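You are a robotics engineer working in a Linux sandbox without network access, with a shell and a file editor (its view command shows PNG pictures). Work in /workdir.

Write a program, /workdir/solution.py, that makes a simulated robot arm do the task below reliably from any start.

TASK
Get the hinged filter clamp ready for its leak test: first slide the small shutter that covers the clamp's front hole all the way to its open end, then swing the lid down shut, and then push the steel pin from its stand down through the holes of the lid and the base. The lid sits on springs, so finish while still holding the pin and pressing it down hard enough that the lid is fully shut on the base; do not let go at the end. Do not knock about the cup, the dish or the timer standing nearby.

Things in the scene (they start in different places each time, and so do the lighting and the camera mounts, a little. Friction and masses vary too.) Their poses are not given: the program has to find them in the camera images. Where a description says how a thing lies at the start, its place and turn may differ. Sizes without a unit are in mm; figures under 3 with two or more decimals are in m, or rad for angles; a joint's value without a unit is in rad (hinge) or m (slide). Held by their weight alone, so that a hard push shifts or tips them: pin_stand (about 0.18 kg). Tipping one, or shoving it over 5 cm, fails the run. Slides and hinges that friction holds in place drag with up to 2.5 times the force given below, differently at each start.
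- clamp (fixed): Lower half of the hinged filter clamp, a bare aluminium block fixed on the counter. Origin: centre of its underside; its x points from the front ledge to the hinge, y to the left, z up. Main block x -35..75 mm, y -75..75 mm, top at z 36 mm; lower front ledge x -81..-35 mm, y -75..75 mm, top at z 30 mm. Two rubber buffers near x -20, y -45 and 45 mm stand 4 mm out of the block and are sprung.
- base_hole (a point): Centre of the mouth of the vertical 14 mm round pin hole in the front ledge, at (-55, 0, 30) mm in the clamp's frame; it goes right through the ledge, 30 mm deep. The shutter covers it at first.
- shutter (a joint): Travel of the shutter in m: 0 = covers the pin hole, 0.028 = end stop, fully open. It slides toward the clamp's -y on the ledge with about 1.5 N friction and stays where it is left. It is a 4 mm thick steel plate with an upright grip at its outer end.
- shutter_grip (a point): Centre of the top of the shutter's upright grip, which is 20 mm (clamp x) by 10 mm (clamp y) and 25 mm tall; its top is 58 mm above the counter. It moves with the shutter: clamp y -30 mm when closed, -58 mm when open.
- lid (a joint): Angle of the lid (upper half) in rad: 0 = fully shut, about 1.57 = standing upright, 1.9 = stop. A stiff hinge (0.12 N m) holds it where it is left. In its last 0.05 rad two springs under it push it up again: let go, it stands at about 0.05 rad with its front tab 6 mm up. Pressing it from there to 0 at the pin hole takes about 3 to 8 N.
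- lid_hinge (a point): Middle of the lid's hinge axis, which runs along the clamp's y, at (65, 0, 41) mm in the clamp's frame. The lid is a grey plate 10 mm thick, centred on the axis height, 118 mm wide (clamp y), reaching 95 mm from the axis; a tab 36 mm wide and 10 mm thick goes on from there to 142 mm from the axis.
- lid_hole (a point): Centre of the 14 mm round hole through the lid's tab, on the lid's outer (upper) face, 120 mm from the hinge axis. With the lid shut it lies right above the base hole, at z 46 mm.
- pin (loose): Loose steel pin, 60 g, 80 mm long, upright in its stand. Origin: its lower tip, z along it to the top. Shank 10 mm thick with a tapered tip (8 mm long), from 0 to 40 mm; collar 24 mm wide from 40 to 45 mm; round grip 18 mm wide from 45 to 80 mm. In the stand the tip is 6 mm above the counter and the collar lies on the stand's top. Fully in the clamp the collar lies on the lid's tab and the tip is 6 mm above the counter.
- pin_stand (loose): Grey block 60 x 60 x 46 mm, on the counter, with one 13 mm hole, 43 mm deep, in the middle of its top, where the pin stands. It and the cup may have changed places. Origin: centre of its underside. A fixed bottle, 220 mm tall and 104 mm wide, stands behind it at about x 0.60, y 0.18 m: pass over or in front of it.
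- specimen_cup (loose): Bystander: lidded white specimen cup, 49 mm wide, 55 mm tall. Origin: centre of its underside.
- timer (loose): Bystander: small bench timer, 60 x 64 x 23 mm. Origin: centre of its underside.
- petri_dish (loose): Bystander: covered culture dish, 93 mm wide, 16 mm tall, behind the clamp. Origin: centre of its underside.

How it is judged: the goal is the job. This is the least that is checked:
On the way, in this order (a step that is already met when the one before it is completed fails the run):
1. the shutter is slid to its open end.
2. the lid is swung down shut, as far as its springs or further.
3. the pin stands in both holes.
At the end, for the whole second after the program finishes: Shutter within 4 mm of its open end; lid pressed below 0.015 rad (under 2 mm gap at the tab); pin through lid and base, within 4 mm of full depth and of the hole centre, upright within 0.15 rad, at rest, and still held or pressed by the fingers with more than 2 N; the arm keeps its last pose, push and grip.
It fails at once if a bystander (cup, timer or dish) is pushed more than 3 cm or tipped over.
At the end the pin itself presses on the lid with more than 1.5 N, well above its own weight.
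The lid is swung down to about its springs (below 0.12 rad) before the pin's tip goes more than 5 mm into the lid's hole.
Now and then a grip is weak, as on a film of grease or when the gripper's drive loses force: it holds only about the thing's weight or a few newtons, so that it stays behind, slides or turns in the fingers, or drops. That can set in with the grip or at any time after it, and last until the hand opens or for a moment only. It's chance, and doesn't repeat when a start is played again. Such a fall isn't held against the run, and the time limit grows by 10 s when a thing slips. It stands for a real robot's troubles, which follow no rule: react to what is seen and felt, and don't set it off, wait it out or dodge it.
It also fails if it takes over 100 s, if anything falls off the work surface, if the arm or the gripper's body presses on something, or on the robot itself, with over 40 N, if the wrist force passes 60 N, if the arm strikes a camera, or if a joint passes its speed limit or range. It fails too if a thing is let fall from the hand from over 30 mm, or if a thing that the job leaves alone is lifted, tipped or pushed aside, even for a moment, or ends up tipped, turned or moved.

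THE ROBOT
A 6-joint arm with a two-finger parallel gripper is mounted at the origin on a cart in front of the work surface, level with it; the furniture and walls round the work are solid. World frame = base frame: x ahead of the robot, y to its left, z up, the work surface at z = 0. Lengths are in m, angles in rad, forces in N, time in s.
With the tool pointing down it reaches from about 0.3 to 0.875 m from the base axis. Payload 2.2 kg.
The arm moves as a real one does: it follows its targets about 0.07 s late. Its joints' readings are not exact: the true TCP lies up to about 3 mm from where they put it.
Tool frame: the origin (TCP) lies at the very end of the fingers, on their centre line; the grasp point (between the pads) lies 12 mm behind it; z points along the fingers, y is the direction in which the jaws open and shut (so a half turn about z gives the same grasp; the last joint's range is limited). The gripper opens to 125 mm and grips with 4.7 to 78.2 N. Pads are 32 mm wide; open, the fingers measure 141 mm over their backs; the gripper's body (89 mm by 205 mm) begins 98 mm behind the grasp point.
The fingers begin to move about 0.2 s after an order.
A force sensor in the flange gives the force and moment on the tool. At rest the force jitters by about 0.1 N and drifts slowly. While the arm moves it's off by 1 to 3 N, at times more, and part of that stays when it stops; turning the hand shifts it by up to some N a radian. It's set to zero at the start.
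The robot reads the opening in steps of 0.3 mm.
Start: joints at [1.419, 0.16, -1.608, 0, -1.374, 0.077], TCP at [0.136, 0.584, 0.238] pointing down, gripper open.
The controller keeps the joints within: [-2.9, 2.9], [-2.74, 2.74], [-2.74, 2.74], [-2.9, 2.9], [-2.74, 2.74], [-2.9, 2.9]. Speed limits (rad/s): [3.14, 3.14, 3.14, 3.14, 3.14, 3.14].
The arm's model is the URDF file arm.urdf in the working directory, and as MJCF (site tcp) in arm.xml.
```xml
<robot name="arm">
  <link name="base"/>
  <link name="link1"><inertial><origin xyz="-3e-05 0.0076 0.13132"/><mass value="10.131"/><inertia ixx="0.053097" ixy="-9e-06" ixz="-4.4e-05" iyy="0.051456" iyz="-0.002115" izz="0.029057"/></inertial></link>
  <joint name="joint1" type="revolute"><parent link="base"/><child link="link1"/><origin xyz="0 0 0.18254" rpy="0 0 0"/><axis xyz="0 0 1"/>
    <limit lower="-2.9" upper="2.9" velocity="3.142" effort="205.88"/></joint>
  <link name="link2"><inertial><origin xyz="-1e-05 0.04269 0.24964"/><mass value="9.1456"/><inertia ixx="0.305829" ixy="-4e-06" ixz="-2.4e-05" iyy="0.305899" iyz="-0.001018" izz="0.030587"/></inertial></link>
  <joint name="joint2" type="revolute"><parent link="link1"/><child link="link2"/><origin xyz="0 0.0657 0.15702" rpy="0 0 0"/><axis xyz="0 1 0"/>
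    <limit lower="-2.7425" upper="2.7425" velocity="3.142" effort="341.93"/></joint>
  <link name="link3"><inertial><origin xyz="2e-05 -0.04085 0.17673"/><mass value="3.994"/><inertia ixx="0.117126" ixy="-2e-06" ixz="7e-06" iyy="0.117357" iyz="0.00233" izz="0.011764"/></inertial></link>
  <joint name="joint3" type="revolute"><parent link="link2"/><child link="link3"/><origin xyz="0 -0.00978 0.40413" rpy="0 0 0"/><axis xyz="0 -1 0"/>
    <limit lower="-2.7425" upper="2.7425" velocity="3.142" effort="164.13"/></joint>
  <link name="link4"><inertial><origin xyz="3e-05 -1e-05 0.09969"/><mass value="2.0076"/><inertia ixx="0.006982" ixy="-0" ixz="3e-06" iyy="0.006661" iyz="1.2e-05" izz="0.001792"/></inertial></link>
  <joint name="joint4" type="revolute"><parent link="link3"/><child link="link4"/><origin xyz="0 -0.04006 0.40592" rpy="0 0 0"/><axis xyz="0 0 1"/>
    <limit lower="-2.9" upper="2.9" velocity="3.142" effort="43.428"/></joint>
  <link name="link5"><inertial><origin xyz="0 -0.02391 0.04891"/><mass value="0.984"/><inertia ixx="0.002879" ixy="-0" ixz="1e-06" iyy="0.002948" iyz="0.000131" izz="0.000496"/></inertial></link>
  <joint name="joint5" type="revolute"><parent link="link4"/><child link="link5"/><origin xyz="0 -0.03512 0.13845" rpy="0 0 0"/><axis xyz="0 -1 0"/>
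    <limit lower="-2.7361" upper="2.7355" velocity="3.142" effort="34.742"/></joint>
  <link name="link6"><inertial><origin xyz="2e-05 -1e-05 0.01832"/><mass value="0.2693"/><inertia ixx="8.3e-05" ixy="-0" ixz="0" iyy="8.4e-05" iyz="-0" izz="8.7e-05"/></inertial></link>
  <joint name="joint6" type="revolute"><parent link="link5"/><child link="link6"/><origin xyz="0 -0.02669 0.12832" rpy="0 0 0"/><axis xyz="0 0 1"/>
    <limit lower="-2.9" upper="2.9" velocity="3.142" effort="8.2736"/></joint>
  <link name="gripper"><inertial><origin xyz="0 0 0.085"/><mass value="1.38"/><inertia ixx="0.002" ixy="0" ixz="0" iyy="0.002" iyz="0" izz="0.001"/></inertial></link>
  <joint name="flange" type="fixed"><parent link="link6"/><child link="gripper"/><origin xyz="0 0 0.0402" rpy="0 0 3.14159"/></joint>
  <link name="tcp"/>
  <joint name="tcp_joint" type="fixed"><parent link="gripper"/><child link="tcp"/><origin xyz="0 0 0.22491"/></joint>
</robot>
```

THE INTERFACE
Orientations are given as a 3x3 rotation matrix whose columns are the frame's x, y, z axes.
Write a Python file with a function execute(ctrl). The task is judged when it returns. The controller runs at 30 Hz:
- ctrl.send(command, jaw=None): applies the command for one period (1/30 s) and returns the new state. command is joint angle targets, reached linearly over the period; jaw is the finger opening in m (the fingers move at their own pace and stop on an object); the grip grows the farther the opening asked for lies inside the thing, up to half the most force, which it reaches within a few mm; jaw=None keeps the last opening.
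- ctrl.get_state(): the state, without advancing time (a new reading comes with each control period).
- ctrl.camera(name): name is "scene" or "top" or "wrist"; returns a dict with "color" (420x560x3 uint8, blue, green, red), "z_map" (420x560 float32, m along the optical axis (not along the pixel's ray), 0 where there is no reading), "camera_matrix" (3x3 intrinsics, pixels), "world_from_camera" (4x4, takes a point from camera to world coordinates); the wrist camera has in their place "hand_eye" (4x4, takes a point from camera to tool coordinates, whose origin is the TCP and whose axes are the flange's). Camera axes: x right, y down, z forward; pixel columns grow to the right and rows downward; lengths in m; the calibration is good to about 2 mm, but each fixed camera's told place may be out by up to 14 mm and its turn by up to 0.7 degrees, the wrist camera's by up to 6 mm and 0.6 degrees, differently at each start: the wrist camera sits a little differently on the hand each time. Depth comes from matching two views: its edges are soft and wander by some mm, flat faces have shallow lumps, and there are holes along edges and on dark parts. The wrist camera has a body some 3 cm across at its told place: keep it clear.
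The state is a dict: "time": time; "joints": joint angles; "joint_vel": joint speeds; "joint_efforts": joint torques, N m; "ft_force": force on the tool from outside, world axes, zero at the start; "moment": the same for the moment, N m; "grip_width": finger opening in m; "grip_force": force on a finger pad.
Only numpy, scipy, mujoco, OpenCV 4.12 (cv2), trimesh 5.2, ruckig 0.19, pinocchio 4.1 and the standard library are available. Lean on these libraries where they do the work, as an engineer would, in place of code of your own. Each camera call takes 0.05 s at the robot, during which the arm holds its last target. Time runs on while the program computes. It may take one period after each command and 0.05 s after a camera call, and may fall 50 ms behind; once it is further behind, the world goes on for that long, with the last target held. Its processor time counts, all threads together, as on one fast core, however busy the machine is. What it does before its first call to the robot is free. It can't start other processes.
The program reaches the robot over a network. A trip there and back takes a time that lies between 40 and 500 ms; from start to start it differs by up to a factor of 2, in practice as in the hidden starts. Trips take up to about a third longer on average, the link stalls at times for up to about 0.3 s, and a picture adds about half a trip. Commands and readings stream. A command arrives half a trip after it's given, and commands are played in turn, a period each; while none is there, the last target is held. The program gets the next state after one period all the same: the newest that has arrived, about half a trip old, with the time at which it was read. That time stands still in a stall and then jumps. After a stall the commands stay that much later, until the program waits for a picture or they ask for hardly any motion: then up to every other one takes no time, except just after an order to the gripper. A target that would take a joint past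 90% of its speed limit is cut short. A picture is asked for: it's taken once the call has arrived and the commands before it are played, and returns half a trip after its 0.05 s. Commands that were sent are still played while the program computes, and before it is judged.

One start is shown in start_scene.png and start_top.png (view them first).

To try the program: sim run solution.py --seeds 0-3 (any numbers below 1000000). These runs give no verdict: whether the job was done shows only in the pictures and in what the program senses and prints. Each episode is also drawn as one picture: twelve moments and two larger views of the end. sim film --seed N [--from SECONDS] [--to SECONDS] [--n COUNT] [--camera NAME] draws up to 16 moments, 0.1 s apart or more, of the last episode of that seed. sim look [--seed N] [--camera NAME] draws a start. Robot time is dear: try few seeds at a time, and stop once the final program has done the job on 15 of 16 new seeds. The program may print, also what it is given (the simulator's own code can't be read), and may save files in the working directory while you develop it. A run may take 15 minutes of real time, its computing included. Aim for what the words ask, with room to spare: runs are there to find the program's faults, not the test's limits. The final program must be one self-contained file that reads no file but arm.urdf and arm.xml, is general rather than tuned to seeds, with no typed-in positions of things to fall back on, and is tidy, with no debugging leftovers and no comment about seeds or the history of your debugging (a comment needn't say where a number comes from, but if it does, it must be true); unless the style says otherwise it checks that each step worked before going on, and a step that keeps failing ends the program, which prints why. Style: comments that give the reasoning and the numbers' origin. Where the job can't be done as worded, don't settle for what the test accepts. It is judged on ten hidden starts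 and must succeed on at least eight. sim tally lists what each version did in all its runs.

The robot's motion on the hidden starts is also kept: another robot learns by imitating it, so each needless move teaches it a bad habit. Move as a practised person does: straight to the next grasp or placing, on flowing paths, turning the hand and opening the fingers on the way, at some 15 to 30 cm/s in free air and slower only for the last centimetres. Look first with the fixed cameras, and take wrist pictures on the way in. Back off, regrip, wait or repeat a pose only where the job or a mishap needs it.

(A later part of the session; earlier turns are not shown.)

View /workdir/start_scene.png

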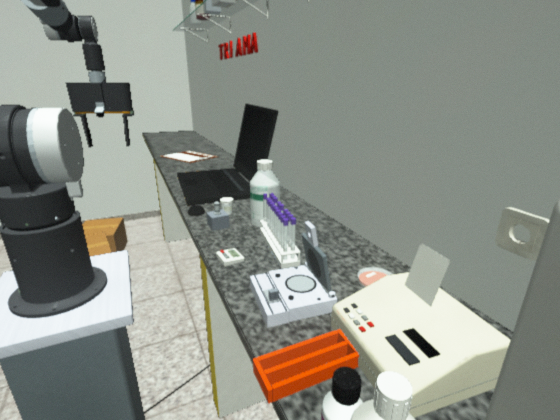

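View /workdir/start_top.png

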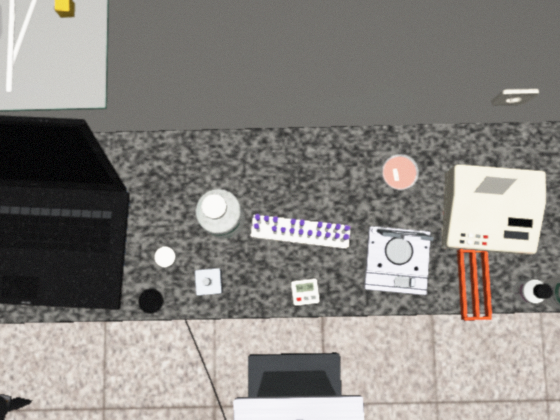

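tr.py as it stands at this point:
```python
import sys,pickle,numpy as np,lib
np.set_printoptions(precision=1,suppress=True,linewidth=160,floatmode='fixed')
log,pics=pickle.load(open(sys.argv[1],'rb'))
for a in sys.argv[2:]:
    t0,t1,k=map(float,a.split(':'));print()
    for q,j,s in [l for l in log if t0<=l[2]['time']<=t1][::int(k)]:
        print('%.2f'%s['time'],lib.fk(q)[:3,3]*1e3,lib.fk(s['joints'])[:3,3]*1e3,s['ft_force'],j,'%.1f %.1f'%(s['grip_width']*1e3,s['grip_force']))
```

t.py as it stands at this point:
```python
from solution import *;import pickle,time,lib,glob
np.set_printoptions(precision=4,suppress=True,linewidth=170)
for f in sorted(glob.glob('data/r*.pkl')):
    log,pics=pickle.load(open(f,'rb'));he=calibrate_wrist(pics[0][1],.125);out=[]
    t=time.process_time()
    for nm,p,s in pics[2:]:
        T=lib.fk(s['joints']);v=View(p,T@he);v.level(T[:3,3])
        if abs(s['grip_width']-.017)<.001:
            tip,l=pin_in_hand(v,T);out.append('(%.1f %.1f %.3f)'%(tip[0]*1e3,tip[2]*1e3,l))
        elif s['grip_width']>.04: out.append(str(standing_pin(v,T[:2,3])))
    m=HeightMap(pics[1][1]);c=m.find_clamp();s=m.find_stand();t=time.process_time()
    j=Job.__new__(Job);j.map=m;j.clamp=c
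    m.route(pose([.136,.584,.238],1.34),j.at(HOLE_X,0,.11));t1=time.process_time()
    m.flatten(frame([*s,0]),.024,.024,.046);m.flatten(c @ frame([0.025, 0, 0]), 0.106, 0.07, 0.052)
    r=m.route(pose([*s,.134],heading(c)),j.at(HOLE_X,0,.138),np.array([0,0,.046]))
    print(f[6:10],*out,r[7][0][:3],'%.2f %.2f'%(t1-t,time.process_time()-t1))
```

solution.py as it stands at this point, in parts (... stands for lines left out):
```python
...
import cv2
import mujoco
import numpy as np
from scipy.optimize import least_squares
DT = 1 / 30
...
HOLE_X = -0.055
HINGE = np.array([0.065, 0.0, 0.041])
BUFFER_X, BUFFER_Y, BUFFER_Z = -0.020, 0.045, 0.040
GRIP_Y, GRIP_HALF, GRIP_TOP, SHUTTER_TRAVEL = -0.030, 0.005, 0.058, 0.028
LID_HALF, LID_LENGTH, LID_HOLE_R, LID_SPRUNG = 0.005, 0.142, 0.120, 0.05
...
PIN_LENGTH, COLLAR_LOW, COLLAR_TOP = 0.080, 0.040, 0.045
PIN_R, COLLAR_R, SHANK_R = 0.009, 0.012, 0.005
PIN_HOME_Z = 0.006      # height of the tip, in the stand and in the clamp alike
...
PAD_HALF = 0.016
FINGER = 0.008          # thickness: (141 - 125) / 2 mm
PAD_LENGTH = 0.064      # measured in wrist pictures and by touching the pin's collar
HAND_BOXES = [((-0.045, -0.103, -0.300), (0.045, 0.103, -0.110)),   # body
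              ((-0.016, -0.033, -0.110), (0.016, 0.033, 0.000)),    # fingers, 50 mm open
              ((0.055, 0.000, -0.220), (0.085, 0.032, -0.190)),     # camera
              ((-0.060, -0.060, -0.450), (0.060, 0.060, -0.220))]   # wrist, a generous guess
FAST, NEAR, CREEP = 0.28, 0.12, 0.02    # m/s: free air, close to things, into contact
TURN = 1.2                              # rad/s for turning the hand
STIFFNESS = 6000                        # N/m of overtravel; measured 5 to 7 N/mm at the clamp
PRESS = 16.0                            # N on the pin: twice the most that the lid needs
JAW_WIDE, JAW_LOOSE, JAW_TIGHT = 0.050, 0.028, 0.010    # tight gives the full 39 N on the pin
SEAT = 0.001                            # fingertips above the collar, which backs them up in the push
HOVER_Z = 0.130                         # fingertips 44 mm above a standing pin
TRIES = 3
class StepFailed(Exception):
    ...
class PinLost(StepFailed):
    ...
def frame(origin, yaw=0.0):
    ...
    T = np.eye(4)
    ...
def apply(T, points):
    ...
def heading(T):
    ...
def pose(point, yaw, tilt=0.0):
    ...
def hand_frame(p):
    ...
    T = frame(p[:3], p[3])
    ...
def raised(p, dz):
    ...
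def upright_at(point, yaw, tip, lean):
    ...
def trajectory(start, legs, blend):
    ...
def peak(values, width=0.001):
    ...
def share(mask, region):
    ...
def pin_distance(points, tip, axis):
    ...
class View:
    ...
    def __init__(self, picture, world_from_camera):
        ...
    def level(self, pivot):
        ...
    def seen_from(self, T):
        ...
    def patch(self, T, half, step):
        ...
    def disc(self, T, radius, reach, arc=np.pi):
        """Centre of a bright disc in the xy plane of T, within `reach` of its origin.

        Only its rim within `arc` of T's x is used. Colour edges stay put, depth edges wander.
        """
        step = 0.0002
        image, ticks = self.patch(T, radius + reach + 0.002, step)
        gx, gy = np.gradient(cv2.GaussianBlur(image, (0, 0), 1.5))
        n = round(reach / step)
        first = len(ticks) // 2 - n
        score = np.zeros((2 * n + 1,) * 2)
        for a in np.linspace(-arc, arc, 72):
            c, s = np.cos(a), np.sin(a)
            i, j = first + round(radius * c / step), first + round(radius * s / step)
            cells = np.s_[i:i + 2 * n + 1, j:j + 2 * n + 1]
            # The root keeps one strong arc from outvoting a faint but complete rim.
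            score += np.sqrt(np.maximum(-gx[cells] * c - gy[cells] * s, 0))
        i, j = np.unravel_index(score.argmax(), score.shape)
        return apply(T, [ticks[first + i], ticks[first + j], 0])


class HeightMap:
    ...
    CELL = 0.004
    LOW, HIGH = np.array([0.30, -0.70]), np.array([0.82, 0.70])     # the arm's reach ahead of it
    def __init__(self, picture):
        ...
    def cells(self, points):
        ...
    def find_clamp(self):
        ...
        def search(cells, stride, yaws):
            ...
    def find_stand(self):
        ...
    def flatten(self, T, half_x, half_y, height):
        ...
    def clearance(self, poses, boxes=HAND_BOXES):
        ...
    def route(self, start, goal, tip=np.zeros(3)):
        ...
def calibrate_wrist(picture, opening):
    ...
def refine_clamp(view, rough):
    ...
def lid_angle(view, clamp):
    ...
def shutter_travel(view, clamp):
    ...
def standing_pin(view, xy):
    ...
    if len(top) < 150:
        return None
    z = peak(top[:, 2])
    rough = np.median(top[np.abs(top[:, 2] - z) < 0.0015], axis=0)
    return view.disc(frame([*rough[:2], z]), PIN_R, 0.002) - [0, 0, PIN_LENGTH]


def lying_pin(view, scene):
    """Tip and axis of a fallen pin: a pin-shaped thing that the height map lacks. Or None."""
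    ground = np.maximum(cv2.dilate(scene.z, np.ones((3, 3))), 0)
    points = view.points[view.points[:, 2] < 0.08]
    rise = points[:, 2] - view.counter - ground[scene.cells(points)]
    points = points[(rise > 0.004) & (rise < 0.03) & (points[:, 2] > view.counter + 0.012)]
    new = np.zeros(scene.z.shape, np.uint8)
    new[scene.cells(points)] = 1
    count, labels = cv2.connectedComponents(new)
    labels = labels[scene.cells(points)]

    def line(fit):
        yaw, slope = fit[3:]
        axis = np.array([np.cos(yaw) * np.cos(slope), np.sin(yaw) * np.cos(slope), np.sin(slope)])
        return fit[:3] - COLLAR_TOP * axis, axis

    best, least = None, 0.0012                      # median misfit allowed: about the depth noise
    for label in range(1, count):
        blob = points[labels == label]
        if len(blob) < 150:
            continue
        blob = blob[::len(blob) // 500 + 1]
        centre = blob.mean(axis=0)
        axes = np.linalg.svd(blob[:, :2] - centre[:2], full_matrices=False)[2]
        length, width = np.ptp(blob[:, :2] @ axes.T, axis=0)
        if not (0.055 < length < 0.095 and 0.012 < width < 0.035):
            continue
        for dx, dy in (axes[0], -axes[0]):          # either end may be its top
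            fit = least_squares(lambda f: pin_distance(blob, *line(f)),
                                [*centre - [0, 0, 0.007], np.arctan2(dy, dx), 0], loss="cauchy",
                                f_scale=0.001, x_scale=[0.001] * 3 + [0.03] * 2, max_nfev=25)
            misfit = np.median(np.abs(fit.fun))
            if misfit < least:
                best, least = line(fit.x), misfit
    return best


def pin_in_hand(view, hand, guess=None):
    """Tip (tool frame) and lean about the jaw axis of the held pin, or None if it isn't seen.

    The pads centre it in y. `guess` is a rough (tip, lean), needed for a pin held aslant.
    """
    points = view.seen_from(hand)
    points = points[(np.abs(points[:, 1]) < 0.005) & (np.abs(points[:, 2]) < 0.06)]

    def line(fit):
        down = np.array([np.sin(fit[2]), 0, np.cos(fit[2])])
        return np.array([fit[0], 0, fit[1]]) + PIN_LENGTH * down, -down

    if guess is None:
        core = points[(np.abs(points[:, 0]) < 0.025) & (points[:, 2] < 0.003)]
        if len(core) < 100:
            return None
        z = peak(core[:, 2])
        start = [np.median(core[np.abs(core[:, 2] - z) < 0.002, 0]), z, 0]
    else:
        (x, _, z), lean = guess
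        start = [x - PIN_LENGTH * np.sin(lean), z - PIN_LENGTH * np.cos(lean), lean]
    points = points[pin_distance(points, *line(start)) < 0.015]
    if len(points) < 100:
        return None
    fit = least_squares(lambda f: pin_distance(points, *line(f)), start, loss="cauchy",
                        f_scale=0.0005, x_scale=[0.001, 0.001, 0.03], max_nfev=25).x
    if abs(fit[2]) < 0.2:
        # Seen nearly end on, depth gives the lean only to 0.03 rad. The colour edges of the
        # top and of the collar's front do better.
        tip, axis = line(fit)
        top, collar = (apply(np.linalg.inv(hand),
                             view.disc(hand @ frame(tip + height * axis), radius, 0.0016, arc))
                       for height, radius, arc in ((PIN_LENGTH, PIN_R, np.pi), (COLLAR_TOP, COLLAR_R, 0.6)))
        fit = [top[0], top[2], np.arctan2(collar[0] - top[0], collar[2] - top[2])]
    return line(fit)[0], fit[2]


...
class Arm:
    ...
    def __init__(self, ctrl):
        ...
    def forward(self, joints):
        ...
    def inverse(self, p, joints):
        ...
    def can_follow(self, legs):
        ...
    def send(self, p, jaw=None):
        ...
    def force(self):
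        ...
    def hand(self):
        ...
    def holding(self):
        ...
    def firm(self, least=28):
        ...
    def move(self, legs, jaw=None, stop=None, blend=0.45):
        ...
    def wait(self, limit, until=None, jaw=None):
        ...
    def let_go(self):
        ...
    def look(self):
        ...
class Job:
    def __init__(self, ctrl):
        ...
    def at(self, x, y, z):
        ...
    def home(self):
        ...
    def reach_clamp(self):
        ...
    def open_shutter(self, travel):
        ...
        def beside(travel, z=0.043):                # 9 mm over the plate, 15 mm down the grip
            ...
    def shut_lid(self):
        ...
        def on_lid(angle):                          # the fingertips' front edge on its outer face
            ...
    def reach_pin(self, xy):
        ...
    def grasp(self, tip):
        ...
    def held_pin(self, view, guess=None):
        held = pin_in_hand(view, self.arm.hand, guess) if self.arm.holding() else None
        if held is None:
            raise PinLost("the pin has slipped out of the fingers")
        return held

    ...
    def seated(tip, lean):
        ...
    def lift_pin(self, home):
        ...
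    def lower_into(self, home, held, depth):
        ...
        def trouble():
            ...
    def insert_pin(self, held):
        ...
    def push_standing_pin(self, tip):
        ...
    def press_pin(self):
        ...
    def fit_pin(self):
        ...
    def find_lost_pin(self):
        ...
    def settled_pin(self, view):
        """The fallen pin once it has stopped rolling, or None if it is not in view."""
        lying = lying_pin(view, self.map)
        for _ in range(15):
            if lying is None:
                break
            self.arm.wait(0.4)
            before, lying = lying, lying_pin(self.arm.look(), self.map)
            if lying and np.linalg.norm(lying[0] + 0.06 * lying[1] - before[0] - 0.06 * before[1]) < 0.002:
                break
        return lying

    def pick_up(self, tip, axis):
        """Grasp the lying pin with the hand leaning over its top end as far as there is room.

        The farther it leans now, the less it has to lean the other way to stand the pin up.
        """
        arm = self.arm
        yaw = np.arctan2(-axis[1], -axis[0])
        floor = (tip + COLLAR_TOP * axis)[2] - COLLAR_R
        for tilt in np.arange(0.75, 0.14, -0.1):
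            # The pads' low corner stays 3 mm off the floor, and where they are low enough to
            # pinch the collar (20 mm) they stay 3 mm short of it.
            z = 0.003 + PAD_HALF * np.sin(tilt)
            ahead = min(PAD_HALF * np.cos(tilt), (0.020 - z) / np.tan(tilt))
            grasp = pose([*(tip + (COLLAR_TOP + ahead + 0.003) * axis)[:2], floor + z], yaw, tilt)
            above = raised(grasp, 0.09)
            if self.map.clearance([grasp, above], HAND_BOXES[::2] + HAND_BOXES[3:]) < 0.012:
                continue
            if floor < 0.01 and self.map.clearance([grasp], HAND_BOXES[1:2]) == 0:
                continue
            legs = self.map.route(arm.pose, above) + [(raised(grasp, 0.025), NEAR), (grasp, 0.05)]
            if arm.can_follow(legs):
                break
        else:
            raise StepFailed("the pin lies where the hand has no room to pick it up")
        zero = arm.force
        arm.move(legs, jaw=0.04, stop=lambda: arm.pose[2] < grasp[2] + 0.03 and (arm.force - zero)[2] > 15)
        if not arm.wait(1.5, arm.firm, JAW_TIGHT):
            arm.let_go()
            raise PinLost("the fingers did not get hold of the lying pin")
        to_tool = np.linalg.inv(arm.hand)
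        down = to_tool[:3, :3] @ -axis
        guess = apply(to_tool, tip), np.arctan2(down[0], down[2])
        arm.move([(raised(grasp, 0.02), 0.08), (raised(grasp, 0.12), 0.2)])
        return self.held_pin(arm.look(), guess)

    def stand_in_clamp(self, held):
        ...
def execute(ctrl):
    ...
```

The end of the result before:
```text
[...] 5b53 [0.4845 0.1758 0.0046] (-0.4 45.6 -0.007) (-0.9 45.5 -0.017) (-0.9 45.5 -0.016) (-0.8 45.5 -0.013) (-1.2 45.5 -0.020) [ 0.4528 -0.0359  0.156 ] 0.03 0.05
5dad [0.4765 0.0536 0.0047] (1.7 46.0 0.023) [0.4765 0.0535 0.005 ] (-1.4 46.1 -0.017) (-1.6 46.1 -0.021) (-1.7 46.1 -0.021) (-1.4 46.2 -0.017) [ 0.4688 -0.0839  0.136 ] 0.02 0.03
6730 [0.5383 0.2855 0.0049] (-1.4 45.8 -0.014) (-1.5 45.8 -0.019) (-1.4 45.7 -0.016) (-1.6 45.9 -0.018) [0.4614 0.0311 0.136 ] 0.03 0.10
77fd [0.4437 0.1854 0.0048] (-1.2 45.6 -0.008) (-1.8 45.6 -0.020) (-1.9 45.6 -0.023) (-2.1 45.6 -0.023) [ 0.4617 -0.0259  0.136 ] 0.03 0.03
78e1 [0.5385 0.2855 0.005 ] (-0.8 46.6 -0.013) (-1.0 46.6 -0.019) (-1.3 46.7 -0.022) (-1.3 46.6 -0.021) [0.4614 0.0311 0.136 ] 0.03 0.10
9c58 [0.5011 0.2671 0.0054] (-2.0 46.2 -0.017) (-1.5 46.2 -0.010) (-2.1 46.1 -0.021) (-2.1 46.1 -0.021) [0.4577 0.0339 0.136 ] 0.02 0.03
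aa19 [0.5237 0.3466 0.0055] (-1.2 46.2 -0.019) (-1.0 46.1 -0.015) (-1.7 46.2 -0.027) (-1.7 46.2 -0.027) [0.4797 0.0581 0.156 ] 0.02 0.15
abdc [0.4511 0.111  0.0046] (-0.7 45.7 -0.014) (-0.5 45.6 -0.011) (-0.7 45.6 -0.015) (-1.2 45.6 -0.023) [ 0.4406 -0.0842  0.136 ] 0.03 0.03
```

```bash
cd /workdir; cat > t.py <<'E'
from solution import *;import pickle,time,lib,glob
ims=[]
for f in sorted(glob.glob('data/r*.pkl')):
    log,pics=pickle.load(open(f,'rb'));he=calibrate_wrist(pics[0][1],.125)
    for nm,p,s in pics[2:]:
        if s['grip_width']>.04:
            T=lib.fk(s['joints']);v=View(p,T@he);v.level(T[:3,3]);tip=standing_pin(v,T[:2,3])
            im,t=v.patch(frame(tip+[0,0,.08]),.016,.0001);im=cv2.cvtColor(im.astype('u1'),cv2.COLOR_GRAY2BGR);cv2.circle(im,(160,160),90,(0,0,255));ims.append(cv2.putText(im,f[6:10],(0,20),0,.7,(0,255,0)))
cv2.imwrite('a.png',np.vstack([np.hstack(ims[:5]),np.hstack(ims[5:10])]))
E
python t.py
```

View /workdir/a.png

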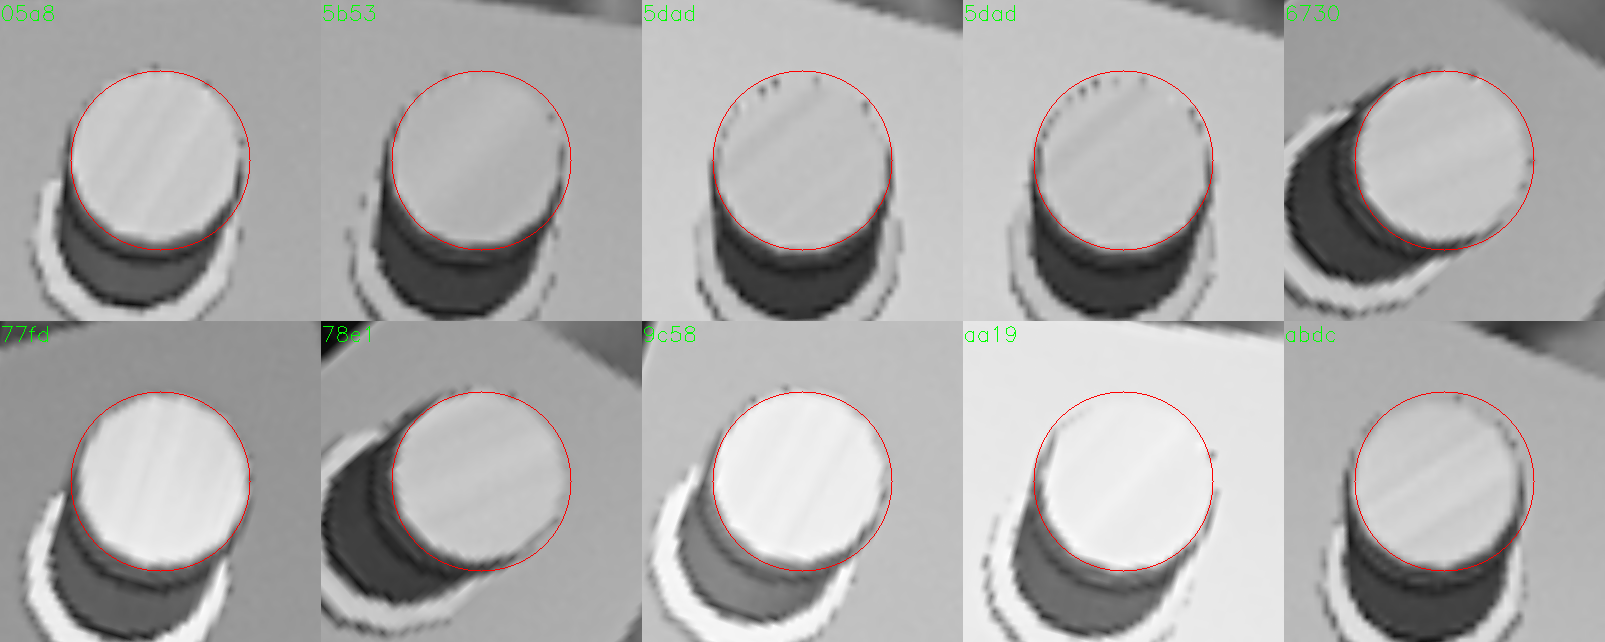

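```bash
cd /workdir; python - <<'E'
s=open('solution.py').read()
s=s.replace('''        step = 0.0002
''','''        radius -= 0.0006                            # in pictures the pin's rims look that much smaller
        step = 0.0002
''')
open('solution.py','w').write(s)
E
python t.py; cat > t2.py <<'E'
from solution import *;import pickle,time,lib,glob
np.set_printoptions(precision=4,suppress=True,linewidth=170)
for f in sorted(glob.glob('data/r*.pkl')):
    log,pics=pickle.load(open(f,'rb'));he=calibrate_wrist(pics[0][1],.125);out=[]
    for nm,p,s in pics[2:]:
        T=lib.fk(s['joints']);v=View(p,T@he);v.level(T[:3,3])
        if abs(s['grip_width']-.017)<.001:
            tip,l=pin_in_hand(v,T);out.append('(%.1f %.1f %.3f)'%(tip[0]*1e3,tip[2]*1e3,l))
        elif s['grip_width']>.04: out.append(str(standing_pin(v,T[:2,3])))
    print(f[6:10],*out)
E
python t2.py
cat > hook.py <<'E'


_execute = execute
FAULT = '@FAULT@'
def execute(ctrl):
    import pickle, os, traceback
    np.set_printoptions(precision=4, suppress=True, linewidth=160)
    log, pics = [], []
    F = dict(n=0, on=False, done=False)
    def trace(name):
        f = globals()[name]
        def g(*a, **k):
            r = f(*a, **k); print('  .', '%.1f' % ctrl.get_state()['time'], name, r); return r
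        globals()[name] = g
    if FAULT:
        for n in ('pin_in_hand', 'lying_pin', 'standing_pin'): trace(n)
        def arm_fault(name):
            f = getattr(Job, name)
            def g(self, *a):
                if not F['done']: F['on'] = True
                return f(self, *a)
            setattr(Job, name, g)
        where, start, length, opening = FAULT.split(',')
        if where == 'topple':
            ins = Job.insert_pin
            def topple(self, held):
                if F['done']: return ins(self, held)
                F['done'] = True; arm = self.arm
                p = pose([float(start), float(length), 0.003 + 0.046], float(opening), 0.3)
                arm.move(self.map.route(arm.pose, raised(p, .09), held[0]) + [(p, NEAR)])
                arm.wait(0.9, jaw=0.06); arm.move([(raised(p, .09), NEAR)]); raise PinLost('INJECTED')
            Job.insert_pin = topple
        else: arm_fault(where)
    class C:
        def get_state(s): return ctrl.get_state()
        def send(s, q, jaw=None):
            if F['on']:
                F['n'] += 1; k = F['n'] - int(start)
                if k == 0: jaw = float(opening); print('INJECT', ctrl.get_state()['time'])
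                if k == int(length): jaw = JAW_TIGHT; F['on'] = False; F['done'] = True
            st = ctrl.send(q, jaw); log.append((q, jaw, st)); return st
        def camera(s, n):
            p = ctrl.camera(n); pics.append((n, p, ctrl.get_state())); return p
    try: _execute(C())
    except Exception: traceback.print_exc(file=__import__('sys').stdout)
    C().camera('wrist')
    print('dips', [(round(s['time'],2),round(s['grip_force'],1),round(s['grip_width']*1e3,1)) for a,(q,j,s) in zip(log[:-1],log[1:]) if a[2]['grip_force']>28>=s['grip_force']])
    name = 'data/s%s.pkl' % os.urandom(2).hex()
    pickle.dump((log, pics), open(name, 'wb')); print(name)
E
cat > run.sh <<'E'
cat solution.py hook.py | sed "s/@FAULT@/$2/" > dev.py; sim run dev.py --seeds $1
E
sh run.sh 8-9 insert_pin,20,8,0.022
```

```text
05a8 [0.4336 0.0382 0.0045] (-0.3 45.5 0.003) (-0.6 45.5 -0.004) (-0.8 45.5 -0.006) (-0.7 45.5 -0.002)
5b53 [0.4847 0.1752 0.0046] (1.0 45.6 0.010) (0.5 45.5 0.000) (0.4 45.5 0.001) (0.6 45.5 0.004) (0.6 45.5 0.003)
5dad [0.4775 0.0536 0.0047] (3.1 46.0 0.040) [0.4775 0.0535 0.005 ] (0.0 46.1 0.000) (0.2 46.1 0.002) (-0.3 46.1 -0.003) (-0.3 46.2 -0.005)
6730 [0.5379 0.2851 0.0049] (0.2 45.8 0.003) (-0.1 45.8 -0.002) (-0.3 45.8 -0.005) (-0.5 45.9 -0.007)
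77fd [0.4437 0.1856 0.0048] (-0.1 45.6 0.003) (-0.4 45.6 -0.003) (-0.3 45.6 0.000) (0.0 45.6 0.005)
78e1 [0.5381 0.2851 0.005 ] (0.5 46.6 0.004) (0.6 46.6 0.004) (0.3 46.7 0.001) (0.4 46.6 0.002)
9c58 [0.5007 0.2667 0.0054] (-0.2 46.2 0.005) (-0.7 46.2 -0.004) (-0.7 46.1 -0.004) (-0.8 46.1 -0.004)
aa19 [0.5243 0.347  0.0055] (0.6 46.2 0.004) (0.4 46.2 0.002) (0.3 46.2 0.001) (-0.1 46.2 -0.004)
abdc [0.4515 0.11   0.0046] (0.7 45.7 0.003) (0.3 45.6 -0.005) (0.4 45.6 -0.003) (0.1 45.6 -0.006)
seed 8: ran (22.35 s, 0.79 s of it while the program computed)
  peaks (forces smoothed over 0.04 s; joint_speed as a share of its limit): {'wrist_N': 10.36, 'joint_speed': 0.26}
  printed:
    Shutter open: 27.3 mm, 9 N against its stop.
    Lid down: 0.025 rad.
      . 11.3 standing_pin [0.478  0.1148 0.0051]
      . 13.8 pin_in_hand (array([-0.0003,  0.    ,  0.0461]), np.float64(2.9545854800385686e-05))
    INJECT 14.425
    Mishap: the pin has slipped out of the fingers.
      . 16.0 standing_pin None
      . 16.0 standing_pin None
      . 16.1 lying_pin None
      . 17.1 standing_pin None
      . 17.1 standing_pin None
      . 17.2 lying_pin (array([0.5428, 0.0419, 0.0466]), array([ 0.2375,  0.953 , -0.1879]))
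      . 18.0 lying_pin (array([ 0.527 , -0.0746,  0.0417]), array([-0.0831, -0.9906, -0.1089]))
      . 18.7 lying_pin (array([ 0.4591, -0.0845,  0.0147]), array([-0.5884, -0.8058, -0.0663]))
      . 19.4 lying_pin (array([ 0.5223, -0.1684,  0.0413]), array([ 0.0814,  0.9947, -0.0635]))
      . 20.1 lying_pin (array([ 0.4594, -0.0851,  0.0147]), array([-0.6015, -0.7955, -0.073 ]))
      . 20.8 lying_pin (array([ 0.4574, -0.0846,  0.0147]), array([-0.568 , -0.8197, -0.0744]))
    Stopped: the pin lies where the hand has no room to pick it up.
    dips [(14.76, 0.0, 19.4)]
    data/s7b2d.pkl
seed 9: ran (21.4 s, 0.26 s of it while the program computed)
  peaks (forces smoothed over 0.04 s; joint_speed as a share of its limit): {'wrist_N': 7.73, 'joint_speed': 0.25}
  printed:
    Shutter open: 28.4 mm, 7 N against its stop.
    Lid down: 0.026 rad.
      . 12.2 standing_pin [0.4252 0.128  0.0043]
      . 14.6 pin_in_hand (array([0.0003, 0.    , 0.0452]), np.float64(0.005840481519425275))
    INJECT 15.2583
    Mishap: the pin has slipped out of the fingers.
      . 16.9 standing_pin None
      . 16.9 standing_pin None
      . 16.9 lying_pin None
      . 17.9 standing_pin None
      . 17.9 standing_pin None
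      . 17.9 lying_pin None
      . 19.1 standing_pin None
      . 19.1 standing_pin None
      . 19.2 lying_pin (array([ 0.5057, -0.0946,  0.014 ]), array([ 0.1077, -0.9915, -0.0726]))
      . 19.8 lying_pin (array([ 0.5044, -0.0945,  0.014 ]), array([ 0.1306, -0.9889, -0.071 ]))
    Stopped: the pin lies where the hand has no room to pick it up.
    dips [(15.6, 0.0, 18.8)]
    data/sd77d.pkl
seed 8 drawn, picture: /workdir/pics/film_21_8.png
seed 9 drawn, picture: /workdir/pics/film_21_9.png
2 run
```

```bash
cd /workdir; cat > w.py <<'E'
import sys,pickle,cv2,numpy as np
ims=[]
for f in sys.argv[1:]:
    log,pics=pickle.load(open(f'data/{f}.pkl','rb'))
    ims+=[cv2.putText(p['color'].copy(),f+' %.1f'%s['time'],(5,20),0,.7,(0,255,255),2) for n,p,s in [pics[7],pics[8],pics[-1]]]
cv2.imwrite('a.png',np.vstack([np.hstack(ims[i:i+3]) for i in range(0,len(ims),3)]))
E
python w.py s7b2d sd77d
```

View /workdir/a.png

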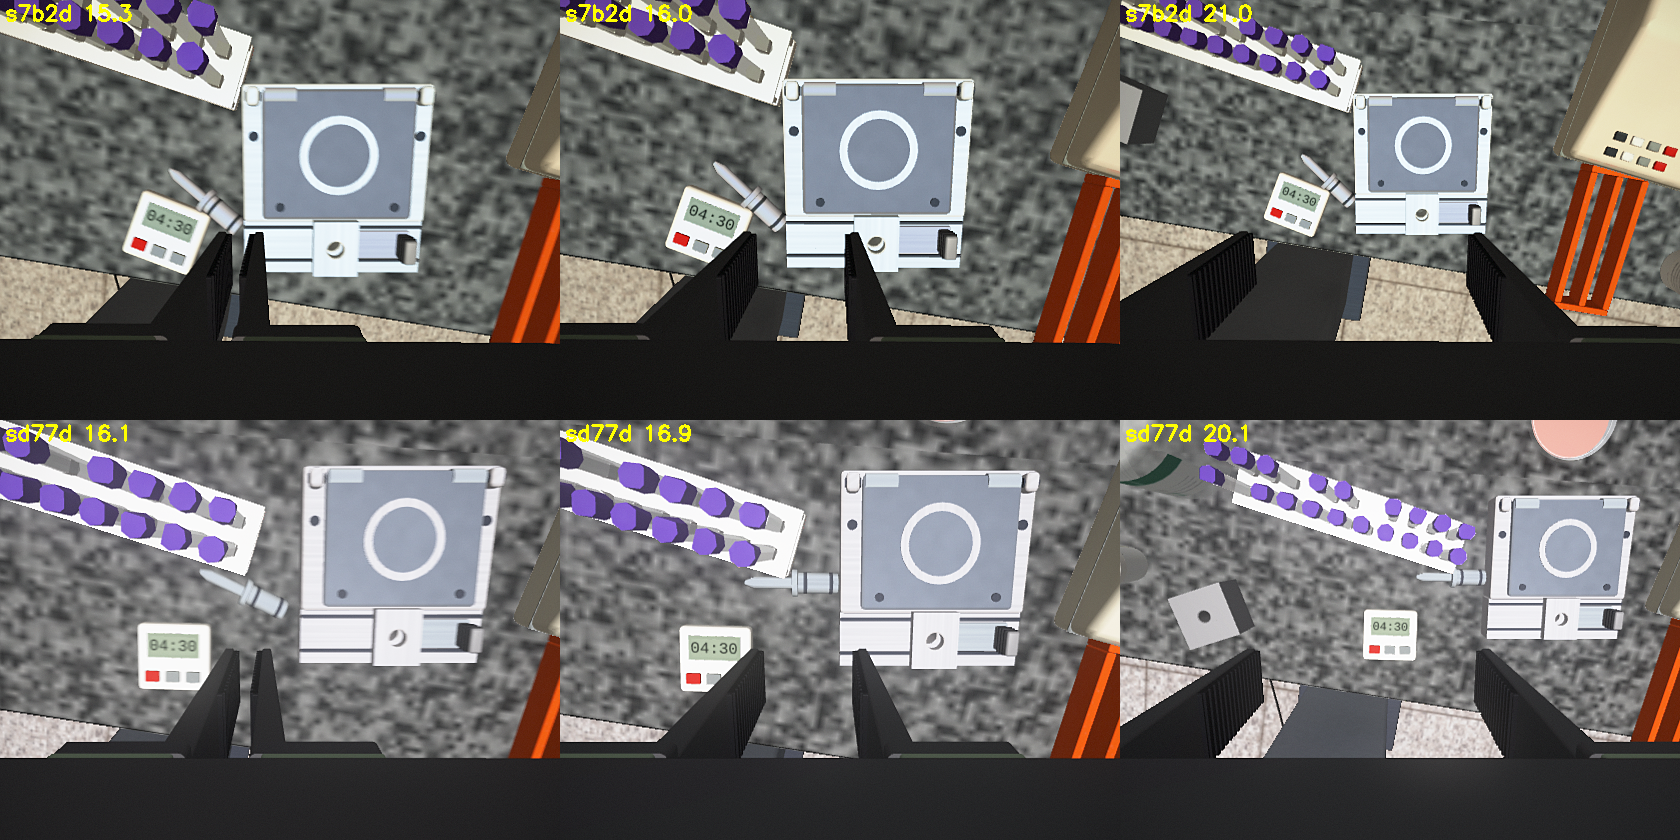

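```bash
cd /workdir; python - <<'E'
s=open('solution.py').read()
a=s.index('def lying_pin');b=s.index('    def line(fit):\n        yaw')
s=s[:a]+'''def lying_pin(view):
    """Tip and axis of a pin that lies on the counter, or None.

    It is a ridge 12 to 24 mm high. The flanks of higher things and anything as broad as the
    timer are masked out, and the pin's shape is fitted to what is left.
    """
    cell, size = 0.002, 400
    cells = ((view.points[:, :2] - view.T[:2, 3]) // cell).astype(int) + size // 2
    keep = ((cells >= 0) & (cells < size)).all(1) & (np.abs(view.points[:, 2] - 0.04) < 0.028)
    points, cells = view.points[keep], tuple(cells[keep].T)
    z = np.zeros((size, size), np.float32)
    np.maximum.at(z, cells, points[:, 2] - view.counter)
    raised_ = cv2.morphologyEx((z > 0).astype(np.uint8), cv2.MORPH_CLOSE, np.ones((2, 2)))
    broad = cv2.morphologyEx(raised_, cv2.MORPH_OPEN, cv2.getStructuringElement(cv2.MORPH_ELLIPSE, (15, 15)))
    ridge = (z > 0) & ~cv2.dilate(broad | (z > 0.028), np.ones((5, 5))).astype(bool)
    count, labels = cv2.connectedComponents(ridge.astype(np.uint8))
    labels = labels[cells]

'''.replace('raised_','things')+s[b:]
s=s.replace('''            if misfit < least:
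''','''            if misfit < least and abs(fit.x[2] - view.counter - COLLAR_R) < 0.004:
''')
s=s.replace('lying_pin(view, self.map)','lying_pin(view)').replace('lying_pin(self.arm.look(), self.map)','lying_pin(self.arm.look())')
s=s.replace('''            if floor < 0.01 and self.map.clearance([grasp], HAND_BOXES[1:2]) == 0:
                continue
''','''            if self.map.clearance([grasp], [((-PAD_HALF, -0.026, -0.11), (PAD_HALF, 0.026, 0))]) == 0:
                continue
''').replace("arm.move(legs, jaw=0.04, stop","arm.move(legs, jaw=0.034, stop")
open('solution.py','w').write(s)
E
cat > t.py <<'E'
from solution import *;import pickle,time,lib,glob,sys
np.set_printoptions(precision=4,suppress=True,linewidth=170)
for f in ['s7b2d','sd77d','r5dad','r6730']:
    log,pics=pickle.load(open(f'data/{f}.pkl','rb'));he=calibrate_wrist(pics[0][1],.125)
    for nm,p,s in pics[5:]:
        T=lib.fk(s['joints']);v=View(p,T@he);v.level(T[:3,3]);t=time.process_time();print(f,s['time'],lying_pin(v),round(time.process_time()-t,2))
E
python t.py
```

```text
s7b2d 11.3167 None 0.06
s7b2d 13.7917 None 0.05
s7b2d 15.2917 (array([ 0.4521, -0.1008,  0.0068]), array([-0.5177, -0.8489,  0.1063])) 0.16
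s7b2d 16.0 (array([ 0.4584, -0.0843,  0.0148]), array([-0.5926, -0.8017, -0.0779])) 0.16
s7b2d 17.1417 (array([ 0.4585, -0.0859,  0.0151]), array([-0.5877, -0.8059, -0.0714])) 0.15
s7b2d 17.8583 (array([ 0.4591, -0.0845,  0.0146]), array([-0.586 , -0.8073, -0.0706])) 0.11
s7b2d 18.5917 (array([ 0.459 , -0.0851,  0.0146]), array([-0.5953, -0.8009, -0.0645])) 0.14
s7b2d 19.2917 (array([ 0.4594, -0.0847,  0.0148]), array([-0.5933, -0.8013, -0.0766])) 0.16
s7b2d 20.0167 (array([ 0.459 , -0.0853,  0.0146]), array([-0.6002, -0.7967, -0.0713])) 0.13
s7b2d 20.725 (array([ 0.458 , -0.0845,  0.0147]), array([-0.5754, -0.8144, -0.0757])) 0.14
s7b2d 21.0 (array([ 0.4587, -0.0849,  0.015 ]), array([-0.5882, -0.8052, -0.0752])) 0.13
sd77d 12.15 None 0.06
sd77d 14.6333 None 0.05
sd77d 16.15 (array([ 0.5133, -0.1128,  0.014 ]), array([-0.2869, -0.9545, -0.0817])) 0.14
sd77d 16.8667 (array([ 0.5035, -0.0939,  0.0143]), array([ 0.1415, -0.9869, -0.0777])) 0.14
sd77d 17.95 (array([ 0.5045, -0.0942,  0.0141]), array([ 0.1233, -0.9889, -0.0828])) 0.13
sd77d 19.1 (array([ 0.5053, -0.0945,  0.0139]), array([ 0.1119, -0.9912, -0.0703])) 0.14
sd77d 19.775 (array([ 0.5046, -0.0951,  0.014 ]), array([ 0.1273, -0.9894, -0.0694])) 0.13
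sd77d 20.05 (array([ 0.5027, -0.0952,  0.0143]), array([ 0.1637, -0.9832, -0.0805])) 0.13
r5dad 12.025 None 0.06
r5dad 14.4833 None 0.05
r5dad 18.0417 None 0.06
r5dad 20.4917 None 0.04
r5dad 22.275 None 0.06
r5dad 24.7333 None 0.07
r5dad 25.0167 None 0.07
r6730 13.2 None 0.06
r6730 15.675 None 0.04
r6730 18.5167 None 0.08
r6730 20.9917 None 0.07
r6730 21.3 None 0.09
```

```bash
cd /workdir; sh run.sh 4 topple,0.44,0.25,1.2; sh run.sh 3 lift_pin,42,3,0.0185
```

```text
seed 4: ran (33.13 s, 0.26 s of it while the program computed)
  peaks (forces smoothed over 0.04 s; joint_speed as a share of its limit): {'wrist_N': 8.44, 'joint_speed': 0.58}
  printed:
    Shutter open: 28.3 mm, 8 N against its stop.
    Lid down: 0.028 rad.
      . 13.5 standing_pin [0.5242 0.347  0.0055]
      . 15.4 pin_in_hand (array([-0.0002,  0.    ,  0.0462]), np.float64(-0.0036884634484349163))
    The grip weakened or the pin slid; putting it back to grip again.
      . 17.5 pin_in_hand (array([0.0007, 0.    , 0.0456]), np.float64(-0.007922040090833572))
    The grip weakened or the pin slid; putting it back to grip again.
      . 20.5 pin_in_hand (array([0.0002, 0.    , 0.0459]), np.float64(0.0016247385893375466))
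    Mishap: INJECTED.
      . 25.8 standing_pin None
      . 25.8 standing_pin None
      . 25.8 lying_pin None
      . 27.8 standing_pin None
      . 27.8 standing_pin None
      . 27.8 lying_pin None
      . 29.3 standing_pin None
      . 29.3 standing_pin None
      . 29.3 lying_pin (array([0.4327, 0.2358, 0.0147]), array([-0.3622, -0.9283, -0.0844]))
      . 30.0 lying_pin None
      . 31.5 standing_pin None
      . 31.5 standing_pin None
      . 31.5 lying_pin None
    Stopped: the pin fell and is not to be seen on the counter.
    dips [(15.1, 21.9, 17.4), (16.15, 10.0, 17.4), (17.22, 22.1, 17.4), (23.32, 10.5, 17.4)]
    data/s61e0.pkl
seed 4 drawn, picture: /workdir/pics/film_22_4.png
1 run
seed 3: ran (22.56 s, 0.09 s of it while the program computed)
  peaks (forces smoothed over 0.04 s; joint_speed as a share of its limit): {'wrist_N': 14.19, 'joint_speed': 0.26}
  printed:
    Shutter open: 27.9 mm, 9 N against its stop.
    Lid down: 0.026 rad.
      . 11.7 standing_pin [0.4516 0.1098 0.0045]
    INJECT 13.0583
      . 13.6 pin_in_hand (array([0.0011, 0.    , 0.0559]), np.float64(-0.0012684482849023425))
    The grip weakened or the pin slid; putting it back to grip again.
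      . 16.5 pin_in_hand (array([0.0007, 0.    , 0.045 ]), np.float64(0.0015889134468336156))
      . 18.5 pin_in_hand (array([0.0004, 0.    , 0.0449]), np.float64(-0.004509214394825511))
      . 21.0 pin_in_hand (array([0.    , 0.    , 0.0449]), np.float64(-0.010359021281513309))
    Done: pin -0.5 mm from full depth, pressed with 15 N, lid at -0.006 rad.
    dips [(13.39, 2.0, 17.8), (14.62, 0.0, 20.4)]
    data/s3eb7.pkl
seed 3 drawn, picture: /workdir/pics/film_23_3.png
1 run
```

```bash
cd /workdir; python tr.py data/s61e0.pkl 14.7:17.7:2 | cut -c1-110; python - <<'E'
import pickle,cv2,numpy as np
log,pics=pickle.load(open('data/s61e0.pkl','rb'))
ims=[cv2.putText(p['color'].copy(),'%.1f'%s['time'],(5,20),0,.7,(0,255,255),2) for n,p,s in pics[-7:-1]]
cv2.imwrite('a.png',np.vstack([np.hstack(ims[i:i+3]) for i in range(0,len(ims),3)]))
E
```

View /workdir/a.png

```text

14.70 [524.2 347.0  51.5] [523.8 346.7  51.8] [ 0.9  3.9 -0.6] 0.01 28.1 0.0
14.77 [524.2 347.0  51.5] [524.2 347.0  51.4] [ 1.5  3.5 -0.2] 0.01 28.1 0.0
14.83 [524.2 347.0  51.5] [524.4 347.2  51.7] [1.2 3.6 0.7] 0.01 27.5 0.0
14.90 [524.2 347.0  51.5] [524.4 347.1  51.6] [1.2 3.7 1.4] 0.01 17.4 22.2
14.97 [524.2 347.0  51.5] [524.4 347.1  51.6] [1.3 3.6 0.4] None 17.1 39.1
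15.03 [524.2 347.0  52.2] [524.4 347.1  51.6] [1.3 3.9 0.5] None 17.1 39.1
15.10 [524.2 347.0  54.7] [524.4 347.1  51.6] [1.4 3.5 0.5] None 17.4 21.9
15.45 [524.2 347.0  54.6] [523.8 346.7  54.0] [0.9 4.0 0.3] None 17.1 39.1
15.52 [524.2 347.0  54.3] [523.8 346.7  54.1] [ 1.4  3.9 -0.8] None 17.1 39.1
15.58 [524.2 347.0  53.7] [523.8 346.8  54.1] [ 1.6  4.0 -0.4] None 17.1 39.1
15.65 [524.2 346.9  53.1] [523.5 346.5  53.8] [ 1.3  3.7 -0.6] None 17.1 39.1
15.72 [524.3 346.9  52.8] [523.8 346.6  54.1] [ 1.3  3.8 -0.2] None 17.1 39.1
15.78 [524.3 346.9  52.7] [524.0 346.5  54.1] [1.1 3.5 0.1] None 17.1 39.1
15.85 [524.3 346.9  52.7] [524.5 347.0  53.9] [ 1.1  3.7 -0.1] 0.028 17.1 39.1
15.92 [524.3 346.9  52.7] [524.9 347.4  53.8] [ 1.5  3.9 -0.0] 0.028 17.1 39.1
15.98 [524.3 346.9  52.7] [524.9 347.4  53.8] [1.2 3.7 1.7] 0.028 17.1 39.1
16.05 [524.3 346.9  52.7] [524.9 347.4  53.8] [0.8 3.7 2.2] 0.028 17.1 39.1
16.12 [524.3 346.9  52.7] [524.9 347.4  53.8] [1.1 3.7 3.2] 0.028 17.1 39.1
16.18 [524.3 346.9  52.7] [524.9 347.4  53.5] [1.3 4.4 0.3] 0.028 21.4 0.0
16.25 [524.3 346.9  52.7] [524.1 346.8  52.7] [-0.1  3.2 -0.7] 0.028 26.5 0.0
16.32 [524.3 346.9  52.6] [524.2 346.8  52.7] [ 0.9  3.0 -0.6] 0.028 27.5 0.0
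16.38 [524.2 347.0  52.2] [524.3 346.9  52.9] [ 1.0  3.3 -0.2] 0.028 27.8 0.0
16.45 [524.2 347.0  51.7] [524.1 346.8  52.7] [ 0.8  3.5 -0.1] 0.028 28.1 0.0
16.52 [524.2 347.0  51.5] [524.1 346.8  52.7] [ 0.8  3.4 -0.1] 0.028 28.1 0.0
16.58 [524.2 347.0  51.5] [524.2 346.9  52.6] [ 1.7  3.3 -0.1] 0.01 28.1 0.0
16.65 [524.2 347.0  51.5] [523.5 346.6  51.4] [ 1.8  3.7 -0.3] 0.01 28.1 0.0
16.72 [524.2 347.0  51.5] [522.6 346.7  50.2] [ 1.1  3.7 -0.5] 0.01 28.1 0.0
16.78 [524.2 347.0  51.5] [522.9 347.0  50.2] [1.3 3.4 0.1] 0.01 28.1 0.0
16.85 [524.2 347.0  51.5] [523.5 347.4  50.8] [1.2 3.6 0.3] 0.01 28.1 0.0
16.92 [524.2 347.0  51.5] [523.9 347.5  51.1] [ 1.2  3.3 -0.2] 0.01 27.5 0.0
16.98 [524.2 347.0  51.5] [524.0 347.4  51.1] [ 1.1  4.3 -0.1] 0.01 17.4 20.8
17.05 [524.2 347.0  51.5] [524.0 347.2  51.1] [1.1 3.7 0.0] None 17.1 39.1
17.12 [524.2 347.0  52.2] [524.0 347.0  51.1] [ 0.2  3.5 -0.3] None 17.1 39.1
17.18 [524.2 347.0  54.7] [524.0 346.9  51.1] [ 0.5  3.9 -0.6] None 17.1 39.1
17.53 [524.2 347.0  56.7] [525.1 347.7  57.9] [1.5 4.8 0.4] None 17.4 18.5
17.60 [524.2 347.0  56.6] [524.4 347.0  57.0] [ 1.5  3.5 -1.2] None 17.4 18.5
17.67 [524.1 347.0  56.0] [524.5 347.2  57.2] [ 1.9  4.2 -1.1] None 17.4 18.5
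```

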